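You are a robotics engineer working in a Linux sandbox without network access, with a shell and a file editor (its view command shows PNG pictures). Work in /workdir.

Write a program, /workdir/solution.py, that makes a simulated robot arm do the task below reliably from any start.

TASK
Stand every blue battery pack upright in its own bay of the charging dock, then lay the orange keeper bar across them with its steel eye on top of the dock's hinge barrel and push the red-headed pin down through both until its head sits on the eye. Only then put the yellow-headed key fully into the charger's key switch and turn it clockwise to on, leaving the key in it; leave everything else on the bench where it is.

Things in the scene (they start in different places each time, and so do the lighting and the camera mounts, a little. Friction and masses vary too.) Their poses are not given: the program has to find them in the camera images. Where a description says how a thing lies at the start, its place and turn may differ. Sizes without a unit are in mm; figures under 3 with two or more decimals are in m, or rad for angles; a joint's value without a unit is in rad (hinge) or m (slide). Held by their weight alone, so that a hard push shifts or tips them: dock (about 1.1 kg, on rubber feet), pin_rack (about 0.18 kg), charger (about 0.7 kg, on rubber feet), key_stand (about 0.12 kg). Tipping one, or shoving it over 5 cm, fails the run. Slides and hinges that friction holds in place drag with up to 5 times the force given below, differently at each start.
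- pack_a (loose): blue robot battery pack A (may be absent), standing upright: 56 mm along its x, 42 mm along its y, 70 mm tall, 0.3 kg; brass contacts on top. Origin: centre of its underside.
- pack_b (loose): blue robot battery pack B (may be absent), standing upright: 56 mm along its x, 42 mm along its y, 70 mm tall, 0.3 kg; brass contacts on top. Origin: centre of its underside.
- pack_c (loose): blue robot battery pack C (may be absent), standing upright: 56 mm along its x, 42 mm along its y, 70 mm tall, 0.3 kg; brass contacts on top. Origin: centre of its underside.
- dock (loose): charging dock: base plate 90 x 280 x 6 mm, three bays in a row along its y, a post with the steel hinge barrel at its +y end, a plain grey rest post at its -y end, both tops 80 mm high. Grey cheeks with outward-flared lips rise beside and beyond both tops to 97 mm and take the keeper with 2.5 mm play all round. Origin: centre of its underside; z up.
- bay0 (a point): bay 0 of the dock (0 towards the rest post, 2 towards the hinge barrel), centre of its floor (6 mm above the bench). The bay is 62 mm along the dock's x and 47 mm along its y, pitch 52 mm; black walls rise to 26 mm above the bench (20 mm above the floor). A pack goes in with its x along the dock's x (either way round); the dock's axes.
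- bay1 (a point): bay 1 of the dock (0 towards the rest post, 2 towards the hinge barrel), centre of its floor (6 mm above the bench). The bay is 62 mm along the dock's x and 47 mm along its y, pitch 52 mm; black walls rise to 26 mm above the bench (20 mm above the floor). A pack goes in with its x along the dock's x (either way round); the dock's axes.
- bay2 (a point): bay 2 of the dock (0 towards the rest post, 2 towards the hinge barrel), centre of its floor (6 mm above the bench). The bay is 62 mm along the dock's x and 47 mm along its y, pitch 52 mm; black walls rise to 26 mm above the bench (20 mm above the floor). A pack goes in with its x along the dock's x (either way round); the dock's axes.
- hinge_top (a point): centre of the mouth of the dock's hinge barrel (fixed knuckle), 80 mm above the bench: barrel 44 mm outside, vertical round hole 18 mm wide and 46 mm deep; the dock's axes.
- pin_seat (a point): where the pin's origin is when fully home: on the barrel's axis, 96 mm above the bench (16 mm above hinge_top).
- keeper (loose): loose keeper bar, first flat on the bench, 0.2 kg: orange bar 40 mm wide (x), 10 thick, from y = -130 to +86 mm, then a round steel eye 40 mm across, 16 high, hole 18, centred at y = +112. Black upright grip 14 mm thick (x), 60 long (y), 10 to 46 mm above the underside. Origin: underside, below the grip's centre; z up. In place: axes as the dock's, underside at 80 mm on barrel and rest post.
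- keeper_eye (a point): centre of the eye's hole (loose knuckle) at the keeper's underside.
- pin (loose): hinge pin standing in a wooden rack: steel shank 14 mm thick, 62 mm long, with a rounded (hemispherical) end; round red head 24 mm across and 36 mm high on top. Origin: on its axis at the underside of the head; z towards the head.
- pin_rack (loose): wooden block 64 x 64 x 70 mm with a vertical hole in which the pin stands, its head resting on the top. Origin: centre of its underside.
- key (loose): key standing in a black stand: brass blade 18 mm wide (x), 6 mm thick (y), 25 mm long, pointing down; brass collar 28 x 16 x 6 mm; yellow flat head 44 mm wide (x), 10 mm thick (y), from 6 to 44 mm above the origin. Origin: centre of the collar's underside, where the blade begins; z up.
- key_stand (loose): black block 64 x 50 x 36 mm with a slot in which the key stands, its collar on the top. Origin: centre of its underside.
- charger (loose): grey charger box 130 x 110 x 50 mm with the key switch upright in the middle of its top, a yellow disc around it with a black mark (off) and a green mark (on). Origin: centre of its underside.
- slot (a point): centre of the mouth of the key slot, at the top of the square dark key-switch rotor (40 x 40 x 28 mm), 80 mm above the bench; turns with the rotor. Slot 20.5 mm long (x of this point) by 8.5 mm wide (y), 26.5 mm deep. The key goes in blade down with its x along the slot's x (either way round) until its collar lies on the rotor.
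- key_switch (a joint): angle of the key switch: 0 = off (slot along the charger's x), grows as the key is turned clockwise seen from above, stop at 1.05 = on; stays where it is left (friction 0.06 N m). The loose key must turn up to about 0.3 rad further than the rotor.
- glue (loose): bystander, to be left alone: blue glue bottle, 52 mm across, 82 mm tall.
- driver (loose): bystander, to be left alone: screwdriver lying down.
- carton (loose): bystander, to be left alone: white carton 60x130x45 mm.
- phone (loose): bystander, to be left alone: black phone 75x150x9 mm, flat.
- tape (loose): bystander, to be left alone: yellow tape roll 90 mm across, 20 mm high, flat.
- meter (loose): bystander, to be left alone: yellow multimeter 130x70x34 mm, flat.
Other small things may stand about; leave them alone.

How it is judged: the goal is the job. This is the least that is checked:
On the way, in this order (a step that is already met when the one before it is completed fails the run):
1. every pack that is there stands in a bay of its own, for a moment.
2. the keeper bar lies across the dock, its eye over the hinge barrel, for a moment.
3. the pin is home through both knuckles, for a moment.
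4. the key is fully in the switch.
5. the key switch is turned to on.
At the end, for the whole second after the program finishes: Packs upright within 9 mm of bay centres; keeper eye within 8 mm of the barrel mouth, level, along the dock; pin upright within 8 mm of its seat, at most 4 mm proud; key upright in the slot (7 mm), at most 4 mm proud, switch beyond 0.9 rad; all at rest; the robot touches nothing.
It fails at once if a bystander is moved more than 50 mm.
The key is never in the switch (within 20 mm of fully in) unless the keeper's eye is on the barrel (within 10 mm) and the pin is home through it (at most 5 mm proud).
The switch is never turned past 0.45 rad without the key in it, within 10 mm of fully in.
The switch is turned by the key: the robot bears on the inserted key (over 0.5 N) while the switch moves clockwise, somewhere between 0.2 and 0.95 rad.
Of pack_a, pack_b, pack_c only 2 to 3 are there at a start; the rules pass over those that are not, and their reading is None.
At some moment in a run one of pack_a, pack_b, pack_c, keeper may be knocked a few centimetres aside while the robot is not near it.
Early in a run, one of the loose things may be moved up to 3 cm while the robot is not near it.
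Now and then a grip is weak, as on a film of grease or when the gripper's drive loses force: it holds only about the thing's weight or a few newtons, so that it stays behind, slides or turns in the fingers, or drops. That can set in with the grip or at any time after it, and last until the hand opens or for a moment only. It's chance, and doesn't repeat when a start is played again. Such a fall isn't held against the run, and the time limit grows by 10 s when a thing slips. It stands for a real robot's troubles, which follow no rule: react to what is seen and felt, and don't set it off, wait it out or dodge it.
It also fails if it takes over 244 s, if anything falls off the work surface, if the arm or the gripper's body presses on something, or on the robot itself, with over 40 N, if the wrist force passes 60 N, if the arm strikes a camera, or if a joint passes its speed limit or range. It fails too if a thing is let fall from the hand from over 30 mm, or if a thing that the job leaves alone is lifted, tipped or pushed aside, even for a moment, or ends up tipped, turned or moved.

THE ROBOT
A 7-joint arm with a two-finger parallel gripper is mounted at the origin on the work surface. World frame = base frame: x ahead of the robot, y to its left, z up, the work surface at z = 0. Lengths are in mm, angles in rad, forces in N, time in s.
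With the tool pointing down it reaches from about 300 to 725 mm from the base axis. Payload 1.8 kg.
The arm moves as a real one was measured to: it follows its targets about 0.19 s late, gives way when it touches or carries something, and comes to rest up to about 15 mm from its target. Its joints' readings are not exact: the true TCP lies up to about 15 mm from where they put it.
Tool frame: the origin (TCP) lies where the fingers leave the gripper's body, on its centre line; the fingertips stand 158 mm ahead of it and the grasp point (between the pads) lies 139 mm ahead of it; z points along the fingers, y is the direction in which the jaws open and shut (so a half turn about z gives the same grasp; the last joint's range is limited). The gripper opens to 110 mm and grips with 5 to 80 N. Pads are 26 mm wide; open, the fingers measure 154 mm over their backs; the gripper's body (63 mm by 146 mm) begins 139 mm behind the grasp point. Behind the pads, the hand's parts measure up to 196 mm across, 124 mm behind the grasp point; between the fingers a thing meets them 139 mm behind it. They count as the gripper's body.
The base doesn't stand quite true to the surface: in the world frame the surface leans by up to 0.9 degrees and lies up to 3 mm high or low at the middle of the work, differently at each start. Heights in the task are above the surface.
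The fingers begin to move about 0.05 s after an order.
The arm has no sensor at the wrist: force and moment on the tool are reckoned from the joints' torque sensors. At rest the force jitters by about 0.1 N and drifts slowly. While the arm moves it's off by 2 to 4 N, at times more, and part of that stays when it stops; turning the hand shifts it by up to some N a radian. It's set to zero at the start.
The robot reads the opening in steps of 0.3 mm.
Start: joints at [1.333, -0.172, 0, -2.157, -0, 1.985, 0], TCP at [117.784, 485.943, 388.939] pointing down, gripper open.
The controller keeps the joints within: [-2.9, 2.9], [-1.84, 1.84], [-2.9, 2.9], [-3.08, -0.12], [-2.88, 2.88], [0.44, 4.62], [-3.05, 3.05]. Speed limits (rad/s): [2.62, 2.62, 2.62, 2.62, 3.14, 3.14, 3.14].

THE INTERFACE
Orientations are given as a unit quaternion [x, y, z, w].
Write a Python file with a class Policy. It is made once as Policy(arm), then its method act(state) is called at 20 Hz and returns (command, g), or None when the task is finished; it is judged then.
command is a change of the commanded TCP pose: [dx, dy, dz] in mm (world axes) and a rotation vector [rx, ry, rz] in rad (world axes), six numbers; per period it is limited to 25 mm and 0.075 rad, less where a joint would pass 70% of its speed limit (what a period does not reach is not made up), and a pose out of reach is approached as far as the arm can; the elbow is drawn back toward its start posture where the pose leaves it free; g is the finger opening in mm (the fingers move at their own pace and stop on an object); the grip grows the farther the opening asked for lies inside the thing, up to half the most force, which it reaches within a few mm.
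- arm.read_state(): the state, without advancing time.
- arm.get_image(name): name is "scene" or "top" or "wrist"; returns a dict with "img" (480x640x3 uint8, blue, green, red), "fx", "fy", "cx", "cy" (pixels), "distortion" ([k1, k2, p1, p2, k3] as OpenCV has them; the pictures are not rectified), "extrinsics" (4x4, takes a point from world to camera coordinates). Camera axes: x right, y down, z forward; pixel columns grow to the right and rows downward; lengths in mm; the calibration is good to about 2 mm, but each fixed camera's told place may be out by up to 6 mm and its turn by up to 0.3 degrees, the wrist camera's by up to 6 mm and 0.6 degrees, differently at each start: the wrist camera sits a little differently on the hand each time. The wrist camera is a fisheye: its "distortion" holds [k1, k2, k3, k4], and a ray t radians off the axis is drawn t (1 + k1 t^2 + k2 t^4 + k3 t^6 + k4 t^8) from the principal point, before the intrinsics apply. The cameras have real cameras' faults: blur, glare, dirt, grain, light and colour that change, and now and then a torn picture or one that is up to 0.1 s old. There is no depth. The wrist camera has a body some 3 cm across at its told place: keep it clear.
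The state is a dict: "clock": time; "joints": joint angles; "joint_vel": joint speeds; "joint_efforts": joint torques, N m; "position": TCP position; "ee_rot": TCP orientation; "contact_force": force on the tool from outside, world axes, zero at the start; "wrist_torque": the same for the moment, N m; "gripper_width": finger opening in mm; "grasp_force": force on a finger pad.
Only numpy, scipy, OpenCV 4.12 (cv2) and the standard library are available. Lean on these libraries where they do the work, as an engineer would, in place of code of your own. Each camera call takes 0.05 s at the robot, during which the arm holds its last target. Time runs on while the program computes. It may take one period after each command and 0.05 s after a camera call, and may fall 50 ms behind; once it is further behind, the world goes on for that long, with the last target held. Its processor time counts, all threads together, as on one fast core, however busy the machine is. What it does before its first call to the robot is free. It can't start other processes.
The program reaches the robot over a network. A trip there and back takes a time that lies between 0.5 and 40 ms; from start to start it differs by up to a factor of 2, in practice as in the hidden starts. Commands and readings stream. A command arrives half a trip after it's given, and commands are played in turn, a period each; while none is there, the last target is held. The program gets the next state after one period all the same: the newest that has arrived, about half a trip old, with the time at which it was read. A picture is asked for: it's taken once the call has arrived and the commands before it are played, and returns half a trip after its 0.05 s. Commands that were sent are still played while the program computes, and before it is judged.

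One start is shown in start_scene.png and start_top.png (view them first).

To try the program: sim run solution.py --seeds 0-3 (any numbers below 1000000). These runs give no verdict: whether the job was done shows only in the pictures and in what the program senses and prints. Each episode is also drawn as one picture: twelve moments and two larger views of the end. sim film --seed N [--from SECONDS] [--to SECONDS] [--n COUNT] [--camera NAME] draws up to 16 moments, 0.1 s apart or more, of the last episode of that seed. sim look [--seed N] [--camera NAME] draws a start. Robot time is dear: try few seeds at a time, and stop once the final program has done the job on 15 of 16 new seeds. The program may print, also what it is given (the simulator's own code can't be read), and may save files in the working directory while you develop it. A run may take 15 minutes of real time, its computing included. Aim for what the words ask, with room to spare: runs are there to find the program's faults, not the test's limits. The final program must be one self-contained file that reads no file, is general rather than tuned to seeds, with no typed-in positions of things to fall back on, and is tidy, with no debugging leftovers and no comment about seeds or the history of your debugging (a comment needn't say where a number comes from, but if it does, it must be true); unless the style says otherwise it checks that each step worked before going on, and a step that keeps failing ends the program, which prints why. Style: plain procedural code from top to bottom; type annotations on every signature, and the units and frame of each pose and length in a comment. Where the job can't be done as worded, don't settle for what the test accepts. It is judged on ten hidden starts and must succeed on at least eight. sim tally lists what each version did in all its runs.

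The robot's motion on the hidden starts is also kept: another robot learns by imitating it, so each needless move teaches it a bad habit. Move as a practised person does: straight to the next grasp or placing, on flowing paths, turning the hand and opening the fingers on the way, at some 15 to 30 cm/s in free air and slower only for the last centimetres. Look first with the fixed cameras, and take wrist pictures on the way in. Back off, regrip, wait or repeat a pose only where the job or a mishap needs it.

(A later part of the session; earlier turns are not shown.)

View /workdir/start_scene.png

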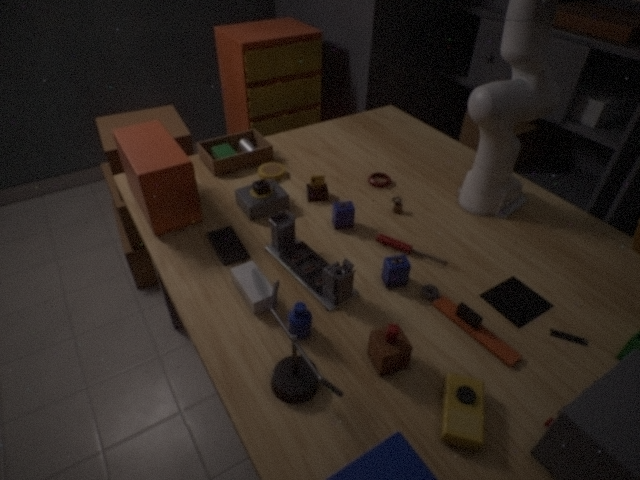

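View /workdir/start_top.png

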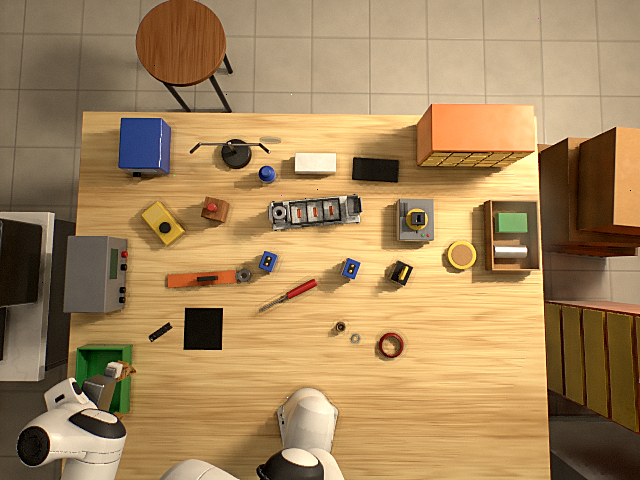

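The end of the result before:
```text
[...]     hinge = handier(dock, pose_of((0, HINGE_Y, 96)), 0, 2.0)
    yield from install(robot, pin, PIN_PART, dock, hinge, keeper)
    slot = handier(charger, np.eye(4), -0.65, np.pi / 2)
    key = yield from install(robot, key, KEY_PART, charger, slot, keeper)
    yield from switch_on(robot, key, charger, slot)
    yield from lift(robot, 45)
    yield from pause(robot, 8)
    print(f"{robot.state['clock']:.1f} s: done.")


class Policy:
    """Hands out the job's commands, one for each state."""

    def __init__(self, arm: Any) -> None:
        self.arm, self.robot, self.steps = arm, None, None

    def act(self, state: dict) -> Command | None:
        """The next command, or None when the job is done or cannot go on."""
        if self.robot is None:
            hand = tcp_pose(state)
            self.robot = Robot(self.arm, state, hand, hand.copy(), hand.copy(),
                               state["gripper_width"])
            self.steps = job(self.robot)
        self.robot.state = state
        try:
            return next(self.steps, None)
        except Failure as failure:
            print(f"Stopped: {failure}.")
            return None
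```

```bash
cd /workdir && cmp dev/clean.py solution.py; wc -l solution.py; sim run solution.py --seeds 16-19
```

```text
1614 solution.py
seed 16: ran (53.66 s, 0.55 s of it while the program computed)
  peaks (forces smoothed over 0.04 s; joint_speed as a share of its limit): {'wrist_N': 9.61, 'joint_speed': 0.52}
  printed:
    52.3 s: done.
seed 17: ran (48.94 s, 1.32 s of it while the program computed)
  peaks (forces smoothed over 0.04 s; joint_speed as a share of its limit): {'wrist_N': 9.26, 'joint_speed': 0.37}
  printed:
    31.7 s: the dock is not where it was.
    33.3 s: the dock is not where it was.
    47.6 s: done.
seed 18: ran (56.64 s, 0.99 s of it while the program computed)
  peaks (forces smoothed over 0.04 s; joint_speed as a share of its limit): {'wrist_N': 9.6, 'joint_speed': 0.52}
  printed:
    37.1 s: the grip on the pin went weak.
    55.3 s: done.
seed 19: ran (44.27 s, 0.45 s of it while the program computed)
  peaks (forces smoothed over 0.04 s; joint_speed as a share of its limit): {'wrist_N': 9.4, 'joint_speed': 0.49}
  printed:
    43.0 s: done.
seed 16 drawn, picture: /workdir/pics/film_54_16.png
seed 17 drawn, picture: /workdir/pics/film_54_17.png
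seed 18 drawn, picture: /workdir/pics/film_54_18.png
seed 19 drawn, picture: /workdir/pics/film_54_19.png
4 run
```

View /workdir/pics/film_54_16.png

View /workdir/pics/film_54_17.png

View /workdir/pics/film_54_18.png

View /workdir/pics/film_54_19.png

```bash
cd /workdir && cat dev/p3.py
```

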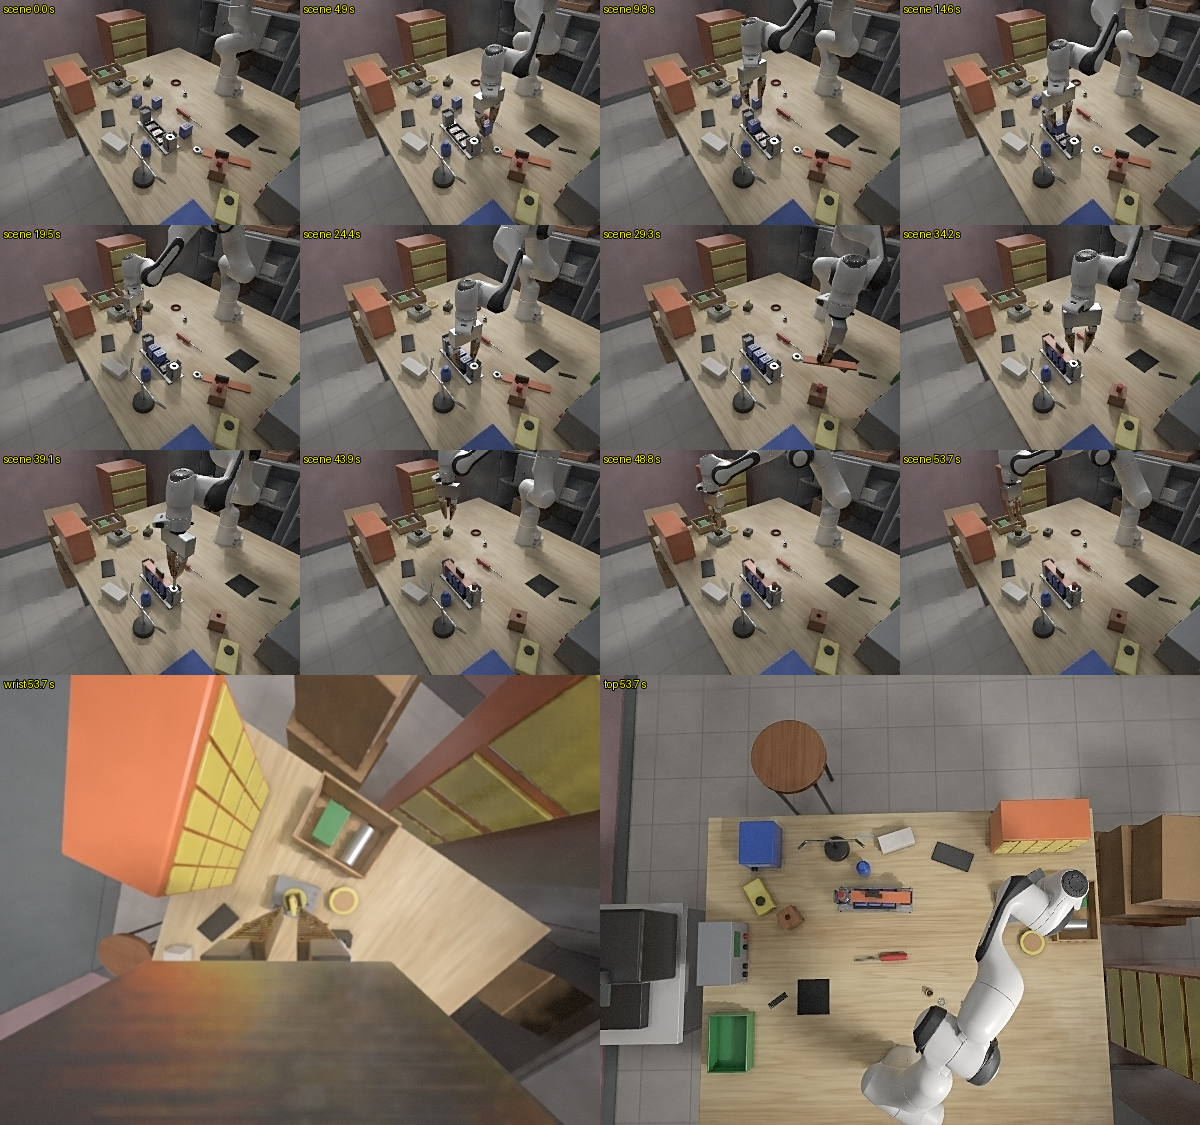

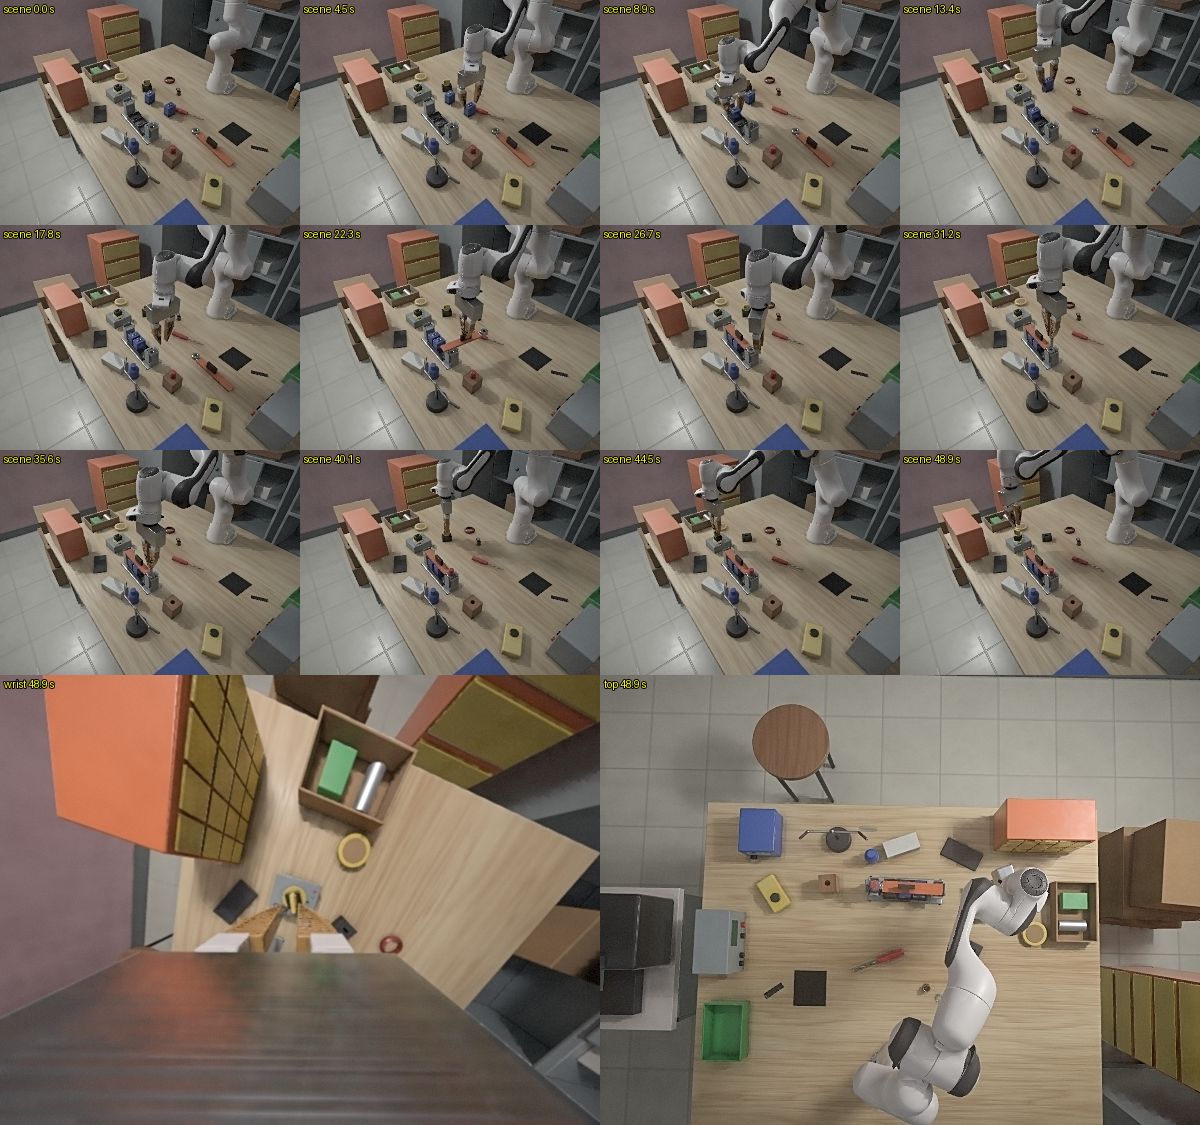

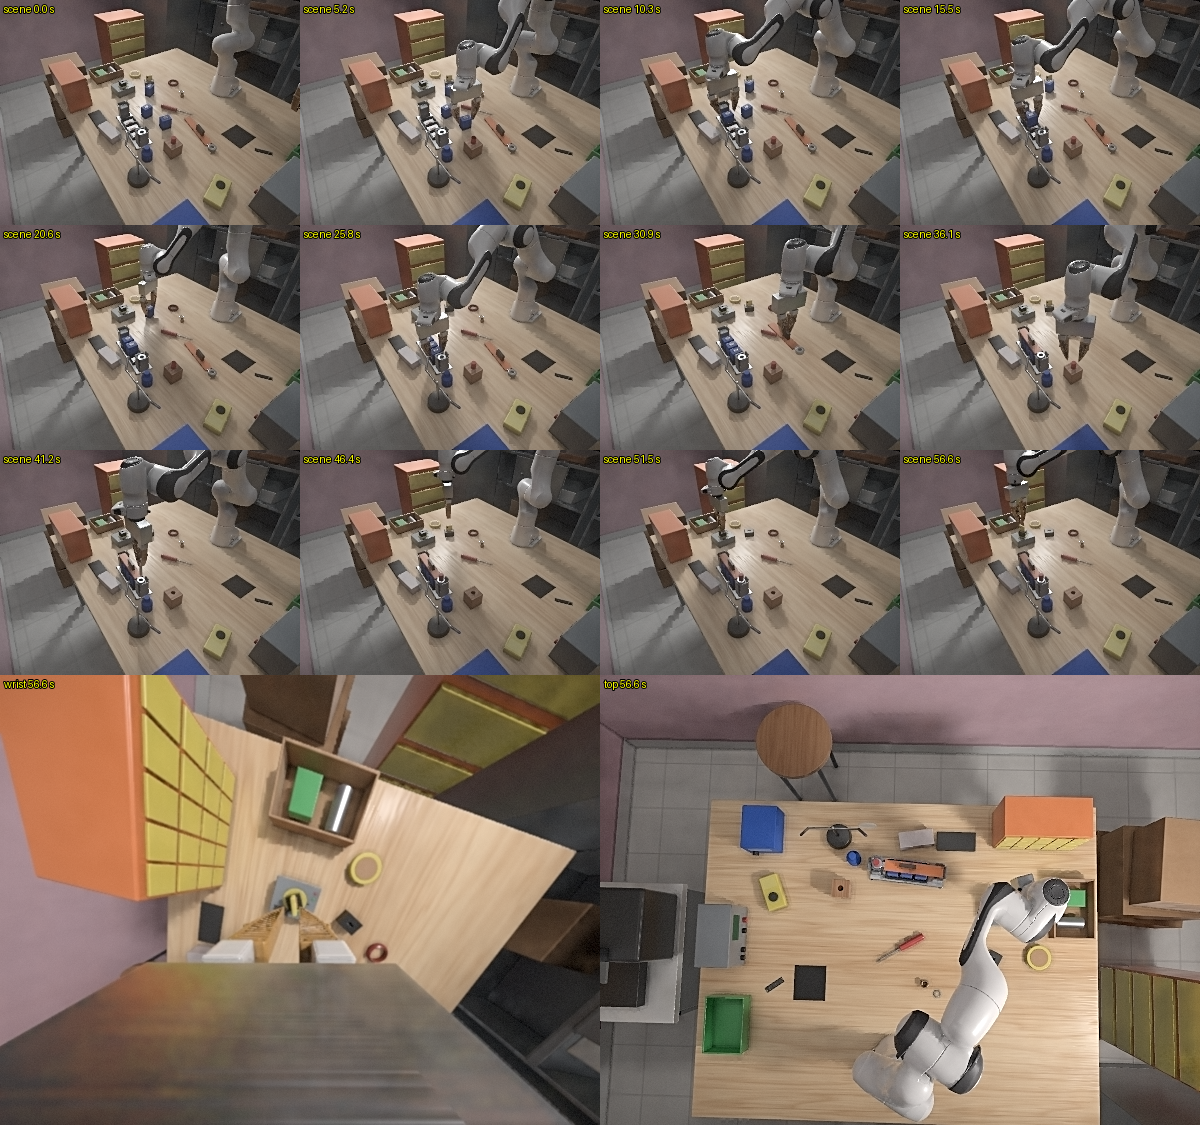

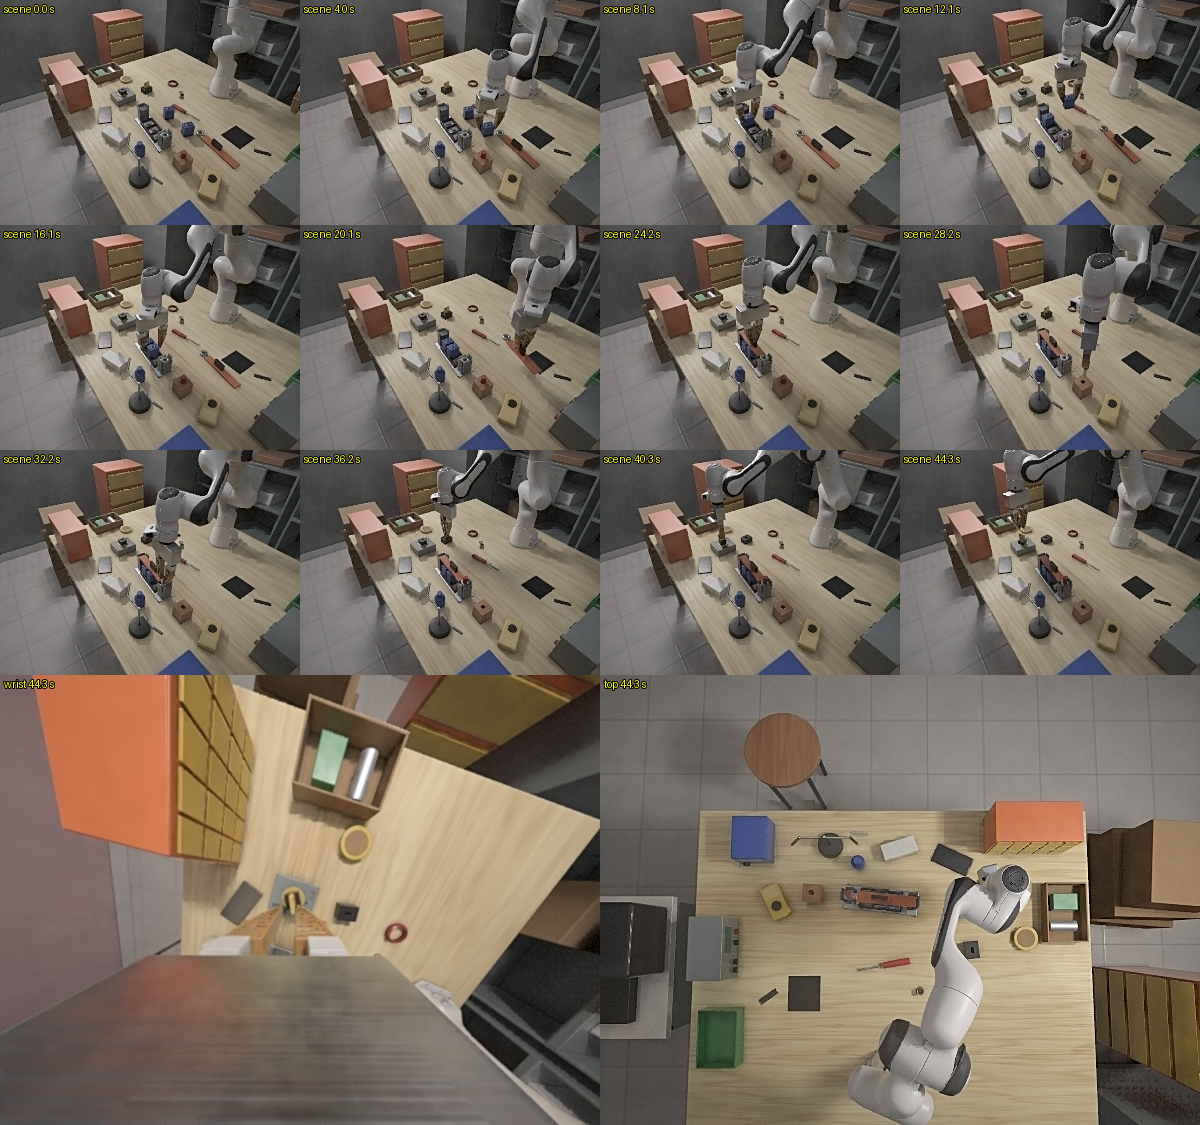

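```text


# -------------------------------------------------------------------------------- looking

# Spreads (mm, rad) of a pose: from one look to the next, and in the fingers (tool frame).
TRACKED = np.array([4, 4, 4, 0.012, 0.012, 0.025])
SLIPPED = np.array([1.5, 0.7, 8, 0.005, 0.06, 0.005])
# Windows (x, y, half size along x, along y; mm) that together cover what the arm can reach.
REACH = [(470, y, 290, 195) for y in (-380, 0, 380)]
FINGERTIPS = 158.0  # mm, tool z
SMALL = (PIN, KEY)  # shapes with few edges and little to tell their distance by


def fixed_picture(robot: Robot, name: str) -> Picture:
    """A picture from the camera of this name, at its told pose."""
    shot = robot.arm.get_image(name)
    robot.state = robot.arm.read_state()
    robot.hand = tcp_pose(robot.state)
    return picture_of(shot, np.linalg.inv(shot["extrinsics"]))


def wrist_picture(robot: Robot) -> tuple[Picture, Array]:
    """A wrist picture and the TCP's pose when it was taken."""
    picture = fixed_picture(robot, "wrist")
    hand = picture.camera @ np.linalg.inv(robot.told_mount)
    picture.camera = hand @ robot.mount
    hide_hand(picture, hand, robot.state["gripper_width"])
    return picture, hand


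def surroundings(robot: Robot, hand: Array, pose: Array, skip: Thing) -> Scene:
    """The other things near a pose and in the hand, which has its TCP at `hand`."""
    scene = [(thing.shape, thing.pose) for thing in robot.things if thing is not skip
             and np.linalg.norm(outline(thing.shape, thing.pose) - pose[:3, 3], axis=1).min() < 130]
    if robot.held and robot.held is not skip:
        scene.append((robot.held.shape, hand @ robot.held.pose))
    return scene


def is_vacant(robot: Robot, pose: Array, thing: Thing) -> bool:
    """Whether no other thing of this thing's kind is known to be at this pose."""
    middle = pose_of(thing.shape.centre[0])
    return all(apart(other.pose @ middle, pose @ middle) > 30 for other in robot.things
               if other is not thing and other.name == thing.name)


def survey(picture: Picture, thing: Thing, windows: list, count: int) -> list[tuple[float, Array]]:
    """Places in the windows that look like the thing, best first: (score up to 2, pose).

    It is tried at its present height and tilt, turned up to half its period either way.
    """
    radius = radius_of(thing.shape, thing.pose)
    cell = 3 + radius / 20
    turns, stride = np.linspace(-thing.period / 2, thing.period / 2,
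                                int(thing.period * radius / cell / 2.4), False, True)
    matches = []
    for x, y, *window in windows:
        centred = thing.pose.copy()
        centred[:2, 3] = x, y
        matches += search(picture, thing.shape, centred, window, turns, cell, count)
    matches = [match for match in matches if 260 < np.linalg.norm(match[1][:2, 3]) < 780]
    found, finer = [], stride * np.array([-0.4, 0, 0.4])
    spread = np.array([5, 5, 2, 0.003, 0.003, 0.1])
    for _, rough in sorted(matches, key=lambda match: -match[0])[:count]:
        for score, pose in search(picture, thing.shape, rough, (cell, cell), finer, cell / 2):
            pose, _, share = fit(picture, thing.shape, pose, [], spread, 4)
            if all(apart(pose, other) > 30 for _, other in found):
                found.append((score + share, pose))
    return sorted(found, key=lambda match: -match[0])


def acquire(robot: Robot, thing: Thing, picture: Picture, hand: Array,
            thorough: bool) -> tuple[Array, Array, float]:
    """As `fit`, for a thing that may have been moved some centimetres since it was last seen."""
    others, spread = surroundings(robot, hand, thing.pose, thing), TRACKED * (1, 1, 2, 1, 1, 2)
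    best = fit(picture, thing.shape, thing.pose, others, spread)
    masked = replace(picture, clear=picture.clear.copy())
    if robot.held:
        hide(masked, outline(robot.held.shape, hand @ robot.held.pose))
    if thorough:
        probe = replace(thing, period=min(thing.period, np.pi))
        matches = survey(masked, probe, [(*thing.pose[:2, 3], 80, 80)], 2)
    else:
        cell = 2 + radius_of(thing.shape, thing.pose) / 60
        matches = search(masked, thing.shape, thing.pose, (65, 65), np.zeros(1), cell, 2)
    starts = [pose for score, pose in matches if score > 0.45 and is_vacant(robot, pose, thing)]
    if starts and (thorough or apart(starts[0], best[0]) > 3):
        return max(best, fit(picture, thing.shape, starts[0], others, spread), key=lambda f: f[2])
    return best


def share_offset(robot: Robot, thing: Thing, pose: Array) -> None:
    """Shift what only a fixed camera has seen by what the wrist camera finds such things off."""
    before = np.median(robot.offsets or [np.zeros(3)], axis=0)
    robot.offsets.append(np.clip(before + (pose - thing.pose)[:3, 3], -20, 20))
    for other in robot.things:
        if other.seen_from is None:
            other.pose[:3, 3] += np.median(robot.offsets, axis=0) - before


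def track(robot: Robot, thing: Thing, picture: Picture, hand: Array, misses: int | None) -> bool:
    """Refine the thing's pose from a wrist picture; whether the picture showed it.

    `misses` counts the pictures that have failed to show it on this approach; None once one has.
    """
    if misses is None:
        others = surroundings(robot, hand, thing.pose, thing)
        pose, covariance, share = fit(picture, thing.shape, thing.pose, others, TRACKED)
    else:
        pose, covariance, share = acquire(robot, thing, picture, hand, misses % 2 == 1)
    debug('track', thing, picture, hand, thing.pose, pose, covariance, share)
    is_new = thing.seen_from is None or apart(pose, thing.pose) > 10
    least = 0.12 if thing.shape in SMALL else 0.25
    if share < (0.4 if is_new and thing.shape is not DOCK else least):
        return False
    debug('note' if apart(pose, thing.pose) > 14 else 'x', 'MOVED', thing.name, difference(thing.pose, pose) * [1, 1, 1, 57, 57, 57], share)
    if thing.seen_from is None:
        share_offset(robot, thing, pose)
    if is_new:
        thing.pose, thing.covariance = pose, np.diag(UNSEEN ** 2)
    else:
        # The joints' errors change with the arm's posture, and with them where the thing seems.
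        moved = difference(thing.seen_from, hand)
        drift = 0.02 * np.linalg.norm(moved[:3]) + 2 * np.linalg.norm(moved[3:]) + 0.2
        thing.covariance = thing.covariance + np.diag(np.repeat([drift, drift / 250], 3) ** 2)
    # A picture may be a little old, which puts the thing off along the camera's motion.
    smear = 0.03 * jacobian_at(robot.state["joints"], pose[:3, 3]) @ robot.state["joint_vel"]
    noise = 3 * covariance + np.outer(smear, smear) + np.diag(np.repeat([0.3, 0.002], 3) ** 2)
    gain = thing.covariance @ np.linalg.inv(thing.covariance + noise)
    thing.pose = nudged(thing.pose, gain @ difference(thing.pose, pose))
    thing.covariance = (np.eye(6) - gain) @ thing.covariance
    thing.seen_from = hand
    if thing.shape is DOCK:
        robot.bench_z = thing.pose[2, 3]
    return True


def track_held(robot: Robot, picture: Picture, hand: Array) -> None:
    """Take up the held thing's new pose if it has slid or turned in the fingers."""
    held, in_tool = robot.held, replace(picture, camera=robot.mount)
    others = [(shape, np.linalg.inv(hand) @ pose)
              for shape, pose in surroundings(robot, hand, hand @ held.pose, held)]
    pose, covariance, share = fit(in_tool, held.shape, held.pose, others, SLIPPED, 9)
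    noticeable = np.maximum(3 * np.sqrt(np.diag(covariance)), (3, 3, 5, 0.1, 0.06, 0.1))
    if share < 0.5 or (np.abs(difference(held.pose, pose)) > noticeable).any():
        pads = pose_of((0, 0, FINGERTIPS - 13))
        for slide, swing in ((15, 0), (30, 0), (3, -0.2), (3, 0.2), (3, -0.4), (3, 0.4)):
            start = nudged(pads, (0, 0, slide, 0, swing, 0)) @ np.linalg.inv(pads) @ held.pose
            other = fit(in_tool, held.shape, start, others, SLIPPED * (2, 1, 1, 1, 2, 1), 9)
            if other[2] > share + 0.05:
                pose, _, share = other
    debug('held', held, in_tool, hand, held.pose, pose, covariance, share)
    if share > 0.5 and (np.abs(difference(held.pose, pose)) > noticeable).any():
        debug('note', 'slid', difference(held.pose, pose) * [1, 1, 1, 57, 57, 57], share)
        held.pose = pose


def locate(robot: Robot, thing: Thing, picture: Picture, hand: Array, guesses: list,
           tipped: bool = False) -> bool:
    """Take the thing's pose from a wrist picture, near one of these poses; whether it is there.

    With `tipped`, the thing may also lean on something.
    """
    best = (0.0, thing.pose)
    angle = min(0.3, 20 / radius_of(thing.shape, np.eye(4)))
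    tilts = [(0, 0)] + tipped * [tilt for size in angle * np.array([1, -1, 2, -2])
                                 for tilt in ((size, 0), (0, size))]
    for guess in guesses:
        others = surroundings(robot, hand, guess, thing)
        face = pose_of(thing.shape.centre[0] + guess[2, :3] * thing.shape.half[0])  # the upper one
        for tilt in tilts:
            start = nudged(guess @ face, (0, 0, 0, *tilt, 0)) @ np.linalg.inv(face)
            spread = np.array([5, 5, 8, *np.full(3, 0.4 * angle if any(tilt) else 0.02)])
            pose, _, share = fit(picture, thing.shape, start, others, spread, 9)
            share = (share - 0.08 * any(tilt)) * (colour_match(picture, thing.shape, pose) > 0.8)
            best = max(best, (share, pose), key=lambda match: match[0])
    debug('note', 'locate', thing.name, best[0], difference(guesses[0], best[1]) * [1, 1, 1, 57, 57, 57])
    if best[0] < (0.25 if thing.shape in SMALL else 0.45 if tipped else 0.5):
        return False
    thing.pose, thing.covariance, thing.seen_from = best[1], np.diag(UNSEEN ** 2), hand
    return True


def hole_contrast(picture: Picture, dock: Array) -> float:
    """How much darker than a ring around it the barrel's hole is, if the dock has this pose."""
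    angle = np.linspace(0, 2 * np.pi, 16, endpoint=False)
    circle = np.c_[np.cos(angle), np.sin(angle), 0 * angle]
    centres = np.array([[(x, HINGE_Y + y, 80)] for x in (-2, 0, 2) for y in (-2, 0, 2)])
    hole, ring = (sample(picture.image, project(picture, apply(dock, centres + radius * circle)))
                  for radius in (4, 15))
    return float((np.percentile(ring[..., 0], 25, axis=1) - hole[..., 0].mean(axis=1)).max())


def switch_angle(robot: Robot, charger: Thing, key: Thing) -> float | None:
    """The key switch's angle (rad) in a wrist picture, if that shows it."""
    picture, _ = wrist_picture(robot)
    over = [(KEY, key.pose)]
    case, _, _ = fit(picture, CASE, charger.pose, [(ROTOR, key.pose), *over],
                     np.array([5, 5, 4, 0.008, 0.008, 0.1]), 12)
    spread = np.array([0.7, 0.7, 0.7, 0.002, 0.002, 0.15])
    fits = [fit(picture, ROTOR, case @ turned(-angle), [(CASE, case), *over], spread, 5)
            for angle in (0.1, 0.45, 0.75, 1.05)]
    rotor, _, share = max(fits, key=lambda result: result[2])
    debug('note', 'rotor', wrapped(yaw_of(case) - yaw_of(rotor)), share)
    return wrapped(yaw_of(case) - yaw_of(rotor)) if share > 0.3 else None


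# --------------------------------------------------------------------------------- moving

CRUISE = 280.0  # mm/s
TURN_RATE = 1.25  # rad/s
TWIST_LIMIT = 2.85  # rad between the hand's heading and its bearing from the base
DOWN = pose_of(turn=(np.pi, 0, 0))  # the hand's axes when it points down at heading 0
UP = np.array([0, 0, 1.0, 0, 0, 0])  # velocity of 1 mm/s
FIRM = 20.0  # N on a pad; a grip with less is weak


def twist_of(hand: Array) -> float:
    """The hand's heading less its bearing from the base (rad): about minus the last joint."""
    x, y, _ = apply(hand, FLANGE)
    return wrapped(np.arctan2(hand[0, 1], -hand[1, 1]) - np.arctan2(y, x))


def heading_of(hand: Array) -> float:
    """The hand's heading (rad), with the whole turns that the last joint's range gives it."""
    x, y, _ = apply(hand, FLANGE)
    return twist_of(hand) + np.arctan2(y, x)


def skyline(robot: Robot, start: Array, end: Array, margin: float) -> float:
    """The height (mm above the bench) of the tallest known thing within `margin` mm of a track."""
    line = np.linspace(start[:2], end[:2], 25)
    corners = np.vstack([outline(thing.shape, thing.pose) for thing in robot.things])
    near = np.linalg.norm(corners[:, None, :2] - line, axis=2).min(axis=1) < margin
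    return max(corners[near, 2] - robot.bench_z, default=0.0)


def clearance(robot: Robot, hand: Array, opening: float, skip: Thing) -> float:
    """The least distance (mm, below 0 inside) of the hand at a pose from the other known things."""
    points = [(x, side * (opening / 2 + y), z) for side in (-1, 1) for x in (-13, 0, 13)
              for z in range(158, 20, -8) for y in (1, min(5 + 0.42 * (158 - z), 45))]
    points += [(x, y, z) for x in (-32, 32) for y in range(-98, 99, 28) for z in (15, -40)]
    points = apply(hand, [*points, robot.mount[:3, 3] + (20, 0, 15)])
    gaps = [np.abs(apply(np.linalg.inv(thing.pose), points)[:, None] - thing.shape.centre)
            - thing.shape.half for thing in robot.things if thing is not skip]
    return min(gap.max(axis=2).min() for gap in gaps)


def pace(distance: float, top: float, braking: float = 500) -> float:
    """The signed speed, up to `top`, from which a signed distance is closed smoothly."""
    return np.sign(distance) * min(top, np.sqrt(2 * braking * abs(distance)), 5 * abs(distance))


def toward(robot: Robot, goal: Array) -> tuple[Array, Array]:
    """What the path has left to cover (mm, rad) to a pose of the TCP, and the velocity for it."""
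    turn = np.array([0, 0, 0, 0, 0, heading_of(goal) - heading_of(robot.path)])
    left = difference(robot.path, nudged(goal, -turn)) + turn
    left[:3] = ((goal - robot.path) @ TIP)[:3, 3]
    angle, distance = np.linalg.norm(left[3:]), np.linalg.norm(left[:2])
    spin = pace(angle, TURN_RATE, 2.5) * unit(left[3:])
    if twist_of(robot.path) * np.sign(spin[2]) > TWIST_LIMIT + 0.05:
        spin[2] = 0
    # A long turn sets the pace, so that the hand does not arrive early and wait for it.
    top = np.clip(1.3 * TURN_RATE * distance / max(angle, 1e-3), 110, CRUISE)
    return left, np.r_[pace(distance, top, 450) * unit(left[:2]), pace(left[2], 220), spin]


def height_over(robot: Robot, goal: Array) -> float:
    """How far (mm) the hand is above a pose of the TCP."""
    return float(((robot.hand - goal) @ TIP)[2, 3])


def lift(robot: Robot, rise: float) -> Steps:
    """Go straight up until the path has risen by this much (mm); it is still moving at the end."""
    top = robot.path[2, 3] + rise
    while robot.path[2, 3] < top:
        yield from step(robot, 150 * UP)


def climb(robot: Robot, goal: Array, least: float) -> Steps:
    """Rise clear of the things around, curving toward a pose of the TCP as soon as there is room.

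    Returns the height at which to cross over, in mm above the goal and at least `least`.
< truncated lines 284-641 >
...:
    """Whether a thing just let go of is in the seat at this pose, by a picture or else as felt."""
    is_seen = locate(robot, thing, *wrist_picture(robot), [thing.pose])
    return sits_at(thing, seat, 12 if felt else 7) if is_seen else felt


def right_way_round(picture: Picture, shape: Shape, pose: Array) -> Array:
    """The pose of a fallen pin or key, turned about its head to where its shank or blade shows."""
    head = pose_of(shape.centre[0])
    poses = [nudged(pose @ head, (0, 0, 0, 0, 0, turn)) @ np.linalg.inv(head)
             for turn in np.arange(0, 2 * np.pi, np.pi if shape is PIN else np.pi / 2)]
    return max(poses, key=lambda pose: colour_match(picture, shape, pose, -1))


def stray(robot: Robot, picture: Picture, windows: list, part: Part, home: Thing) -> Thing | None:
    """What in the windows looks most like a lost part, standing as at `home` or fallen over."""
    probes = [replace(home, pose=upright(home.pose))]
    probes += [Thing(home.name, part.shape, 2 * np.pi, nudged(pose, robot.bench_z * UP))
               for pose in part.fallen]
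    known = [(thing.shape, thing.pose) for thing in robot.things if thing is not home]
    eye, hue = picture.camera[:3, 3], unit(OPPONENT @ part.shape.colour[0])
    best, least = None, 0.7
    for probe in probes:
        for score, pose in survey(picture, probe, windows, 6):
            sight = unit(apply(pose, part.shape.centre[:1]) - eye)
            (distance,), (colour,) = cast_all(known, eye, sight)
            is_known = unit(OPPONENT @ colour) @ hue > 0.97 or not is_vacant(robot, pose, home)
            if is_known or colour_match(picture, part.shape, pose) < 0.8:
                continue
            if probe.shape is not part.shape:
                score -= 0.6  # a holder looks much the same without its part
            else:  # what has been there from the start is something else, like the screwdriver
                before = search(robot.background, part.shape, pose, (15, 15), np.zeros(1), 3)
                score -= sum(3 * max(likeness - 0.35, 0) for likeness, _ in before)
            if probe.shape in SMALL:
                pose = right_way_round(picture, part.shape, pose)
                score += 3 * sum(colour_match(picture, part.shape, pose, i) - 0.93 for i in (0, -1))
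                if np.isfinite(distance):  # it lies on a known thing
                    rise = eye[2] + distance * sight[0, 2] - robot.bench_z
                    pose = pose_of(sight[0] * rise / sight[0, 2]) @ pose
            debug('note' if score > 0.6 else 'x', 'match', probes.index(probe), score, pose[:3, 3])
            if score > least:
                best, least = replace(probe, pose=pose, period=home.period), score
    return best


def find_again(robot: Robot, thing: Thing, part: Part, home: Thing, guesses: list) -> Steps:
    """Look for a part that is not in the hand: at the guessed poses, then around, then all over.

    `home` is the part as it was found at first, with its holder. Returns what to pick next.
    """
    guesses = [pose for pose in guesses if apart(pose, thing.pose) < 25]
    x, y = thing.pose[:2, 3]
    if thing.shape is part.shape:
        robot.things.remove(thing)
    # First from where the hand is; then each view has the fingers hide another piece of the bench.
    for back in (None, 30, 110, 0, 70):
        if back is not None:
            above = pose_of((x, y, robot.bench_z), (0, 0, heading_of(robot.path)))
            yield from travel(robot, hand_at(above @ pose_of((-back, 0, 0)), 170, 0))
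            robot.opening = 110
        yield from pause(robot, 5)
        picture, hand = wrist_picture(robot)
        found = replace(thing, shape=part.shape)
        if not (guesses and locate(robot, found, picture, hand, guesses)):
            if back is None:
                continue
            found = stray(robot, picture, [(x, y, 190, 190)], part, home)
            if found is None:
                hint = stray(robot, fixed_picture(robot, "top"), REACH, part, home)
                x, y = hint.pose[:2, 3] if hint else (x, y)
                continue
            if found.shape is not part.shape:
                home.pose = found.pose
                return home
            is_large, sight = part.shape not in SMALL, (picture.camera - found.pose)[:3, 3]
            raised = [pose_of(sight * 22 / sight[2]) @ found.pose] * is_large
            if not locate(robot, found, picture, hand, [found.pose, *raised], is_large):
                x, y = found.pose[:2, 3]
                continue
        if home.shape is not part.shape and sits_at(found, home.pose):
            return home
        robot.things.append(found)
        return found
    raise Failure(f"the {home.name} is nowhere to be seen in a pose in which it can be picked up")


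# -------------------------------------------------------------------------------- the job

# Where to aim beside a seat (mm, its owner's frame) after so many failures to get into it.
SHIFTS = ((0, 0, 0), (0, 0, 0), (2, 0, 0), (0, 2, 0), (-2, 0, 0), (0, -2, 0))
TRIES = 10


def report(robot: Robot, mishap: Mishap) -> None:
    """Print what went wrong, and when."""
    print(f"{robot.state['clock']:.1f} s: {mishap}.")


def install(robot: Robot, home: Thing, part: Part, target: Thing, seat: Array,
            vacated: Thing) -> Steps:
    """Move a part from `home` to its seat, a pose in the target's frame, and return it.

    A key that is felt to go fully into its seat stays in the hand. A part that falls over can be
    set down for a new grip where `vacated` stood at first.
    """
    thing, left_at, trouble, placings = home, [], None, 0
    on_rim = pose_of((0, 0, min(part.funnel[0][1] - 5, 46)))
    for _ in range(TRIES):
        try:
            if trouble and robot.held:
                yield from lift(robot, 25)
            elif trouble:
                guesses = [*left_at, target.pose @ seat, target.pose @ seat @ on_rim]
                thing = yield from find_again(robot, thing, part, home, guesses)
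                if sits_at(thing, target.pose @ seat):
                    return thing
            if not robot.held:
                left_at, taken = [], thing
                if thing.pose[2, 2] > 0.7:
                    thing = yield from pick(robot, thing, part, target.pose @ seat)
                else:
                    thing = yield from pick_fallen(robot, thing, part)
                left_at, placings = [taken.pose], 0
                yield from draw_out(robot, part)
            # The bays have no room for a leaning hand; and what keeps catching may have slid.
            is_leaning, is_flat = thing.pose[2, 2] > np.array([-0.8, -0.25])
            if is_flat or part.shape not in SMALL and (is_leaning or placings > 2):
                resting = upright(vacated.pose)
                if is_flat:
                    lies = max(part.fallen, key=lambda pose: abs(pose[2, :2] @ taken.pose[2, :2]))
                    resting = resting @ lies @ pose_of(-part.shape.centre[0])
                yield from set_down(robot, part, resting)
                left_at = [thing.pose]
                continue
            placings += 1
            felt = yield from place(robot, part, target, seat, SHIFTS[(placings - 1) % len(SHIFTS)])
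            felt = felt and not is_leaning  # its pose in a leaning hand is too rough to go by
            if part is KEY_PART and felt:
                return thing
            yield from release(robot)
            if is_seated(robot, thing, target.pose @ seat, felt):
                return thing
            raise Mishap(f"the {thing.name} is not properly in its place")
        except Mishap as mishap:
            report(robot, mishap)
            trouble = mishap
    raise Failure(f"the {home.name} could not be put in its place; at the last try {trouble}")


def key_angle(off: Array, heading: float) -> float:
    """How far clockwise (rad) a key at this heading, either way round, is from its pose at off."""
    return wrapped(yaw_of(off) - heading - 0.6, np.pi) + 0.6


def turn_key(robot: Robot, off: Array) -> Steps:
    """Turn the held key clockwise to its stop; `off` is its pose at off. Whether that was felt."""
    torques, angle = [], 0.0
    zero = heading_of(robot.hand) + key_angle(off, heading_of(robot.hand))
    for _ in range(int(5 / PERIOD)):
        velocity = -20 * UP * (len(torques) < 5)
        velocity[5] = -np.interp(zero - heading_of(robot.path), (0.95, 1.25, 1.42), (0.95, 0.35, 0))
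        yield from step(robot, velocity, 0.0)
        angle = zero - heading_of(robot.hand)
        torques.append(robot.state["wrist_torque"][2])
        if angle > 1.34 or angle > 1.1 and torques[-1] - min(torques[-6:]) > 0.15:
            break
    debug('note', 'turned', angle, np.array(torques[-12:]) * 100)
    relax(robot)
    return 1.1 < angle <= 1.34 and robot.state["grasp_force"] > FIRM


def switch_on(robot: Robot, key: Thing, charger: Thing, seat: Array) -> Steps:
    """Turn the key, which is in its seat (a pose, charger's frame), to on and let go of it."""
    charger.shape, angle = CASE, 0.0
    for _ in range(4):
        felt = False
        try:
            if not robot.held:
                there = seat @ turned(-angle)
                yield from grip(robot, charger,
                                lambda: hand_at(charger.pose @ there, KEY_PART.tips, 0),
                                KEY_PART.width, KEY_PART.top - KEY_PART.tips)
                key = hold(robot, key, KEY_PART, np.linalg.inv(robot.hand) @ charger.pose @ there)
            felt = yield from turn_key(robot, charger.pose @ seat)
            yield from release(robot)
        except Mishap as mishap:
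            report(robot, mishap)
            yield from lift(robot, 20)
        seen = switch_angle(robot, charger, key)
        if felt if seen is None else seen > 0.97:
            return
        # The key has some play in its slot, and a weak grip may have turned further than it.
        angle = key_angle(charger.pose @ seat, yaw_of(key.pose))
        angle = angle if seen is None else min(angle, seen + 0.2)
        report(robot, Mishap("the switch is not on yet"))
    raise Failure("the switch could not be turned on")


def calibrate_wrist(robot: Robot) -> None:
    """Find how the wrist camera sits on the hand, which has to be at rest."""
    for _ in range(4):
        shot = robot.arm.get_image("wrist")
        robot.told_mount = np.linalg.inv(shot["extrinsics"] @ robot.hand)
        robot.mount, share = wrist_mount(shot, robot.told_mount, robot.state["gripper_width"])
        debug('note', 'fingers', share)
        if share > 0.3:
            return
    raise Failure("the wrist camera does not show the fingers")


def find(robot: Robot, pictures: tuple, name: str, shape: Shape, period: float,
         height: float) -> Thing:
    """Find a thing, its origin `height` mm above the bench, in the first picture that shows it."""
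    thing, score = Thing(name, shape, period, np.eye(4)), 0.0
    for picture in pictures:
        for match, pose in survey(picture, replace(thing, pose=pose_of((0, 0, height))), REACH, 3):
            if match > score and all(apart(pose, other.pose) > 40 for other in robot.things):
                score, thing.pose = match, pose
        if score > 0.95:
            break
    debug('found', thing, score)
    if score < 0.75:
        raise Failure(f"the {name} cannot be found")
    robot.things.append(thing)
    return thing


def find_packs(robot: Robot, top: Picture, scene: Picture) -> list[Thing]:
    """Find the packs in the top picture, and in the other if glare may have hidden one."""
    packs, has_glare = [], np.mean(top.image[..., 0] > 188) > 0.05
    for picture, least in ((top, 1.15), (scene, 0.68)):
        for score, pose in survey(picture, Thing("pack", PACK, np.pi, np.eye(4)), REACH, 4):
            is_new = all(apart(pose, other.pose) > 40 for other in robot.things)
            if score > least and is_new and len(packs) < len(BAY_Y):
                packs.append(Thing("pack", PACK, np.pi, pose))
                robot.things.append(packs[-1])
                debug('found', packs[-1], score)
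        if len(packs) >= (3 if has_glare else 2):
            break
    if len(packs) < 2:
        raise Failure("fewer than two packs can be found")
    return packs


def handier(target: Thing, seat: Array, turn: float, most: float) -> Array:
    """A seat (pose, target's frame), half turned if a hand at `turn` to it twists over `most`."""
    return seat @ turned(np.pi * (abs(twist_of(hand_at(target.pose @ seat, 0, turn))) > most))


def job(robot: Robot) -> Steps:
    """The whole task. Heights and seats are in mm, in the frame of the dock or the slot."""
    calibrate_wrist(robot)
    pictures = fixed_picture(robot, "top"), fixed_picture(robot, "scene")
    dock = find(robot, pictures, "dock", DOCK, 2 * np.pi, 0)
    dock.pose = max(dock.pose, dock.pose @ turned(np.pi),
                    key=lambda pose: hole_contrast(pictures[0], pose))
    charger = find(robot, pictures, "charger", CHARGER, 2 * np.pi, 80)
    keeper = find(robot, pictures, "keeper", KEEPER, 2 * np.pi, 0)
    packs = find_packs(robot, *pictures)
    key = find(robot, pictures, "key", STAND, np.pi, 36)
    pin = find(robot, pictures, "pin", RACK, np.pi / 2, 70)
    robot.background = pictures[0]
    for thing in (keeper, *packs):
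        hide(robot.background, outline(thing.shape, thing.pose))

    for y in BAY_Y[:len(packs)]:
        pack = min(packs, key=lambda pack: apart(pack.pose, robot.hand))
        packs.remove(pack)
        bay = handier(dock, pose_of((0, y, 6)), PACK_PART.jaws, 2.4)
        yield from install(robot, pack, PACK_PART, dock, bay, pack)
    yield from install(robot, keeper, KEEPER_PART, dock, pose_of((0, 0, 80)), keeper)
    hinge = handier(dock, pose_of((0, HINGE_Y, 96)), 0, 2.0)
    yield from install(robot, pin, PIN_PART, dock, hinge, keeper)
    slot = handier(charger, np.eye(4), -0.65, np.pi / 2)
    key = yield from install(robot, key, KEY_PART, charger, slot, keeper)
    yield from switch_on(robot, key, charger, slot)
    yield from lift(robot, 45)
    yield from pause(robot, 8)
    print(f"{robot.state['clock']:.1f} s: done.")


class Policy:
    """Hands out the job's commands, one for each state."""

    def __init__(self, arm: Any) -> None:
        self.arm, self.robot, self.steps = arm, None, None

    def act(self, state: dict) -> Command | None:
        """The next command, or None when the job is done or cannot go on."""
        if self.robot is None:
            hand = tcp_pose(state)
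            self.robot = Robot(self.arm, state, hand, hand.copy(), hand.copy(),
                               state["gripper_width"])
            self.steps = job(self.robot)
        self.robot.state = state
        try:
            return next(self.steps, None)
        except Failure as failure:
            print(f"Stopped: {failure}.")
            return None
```

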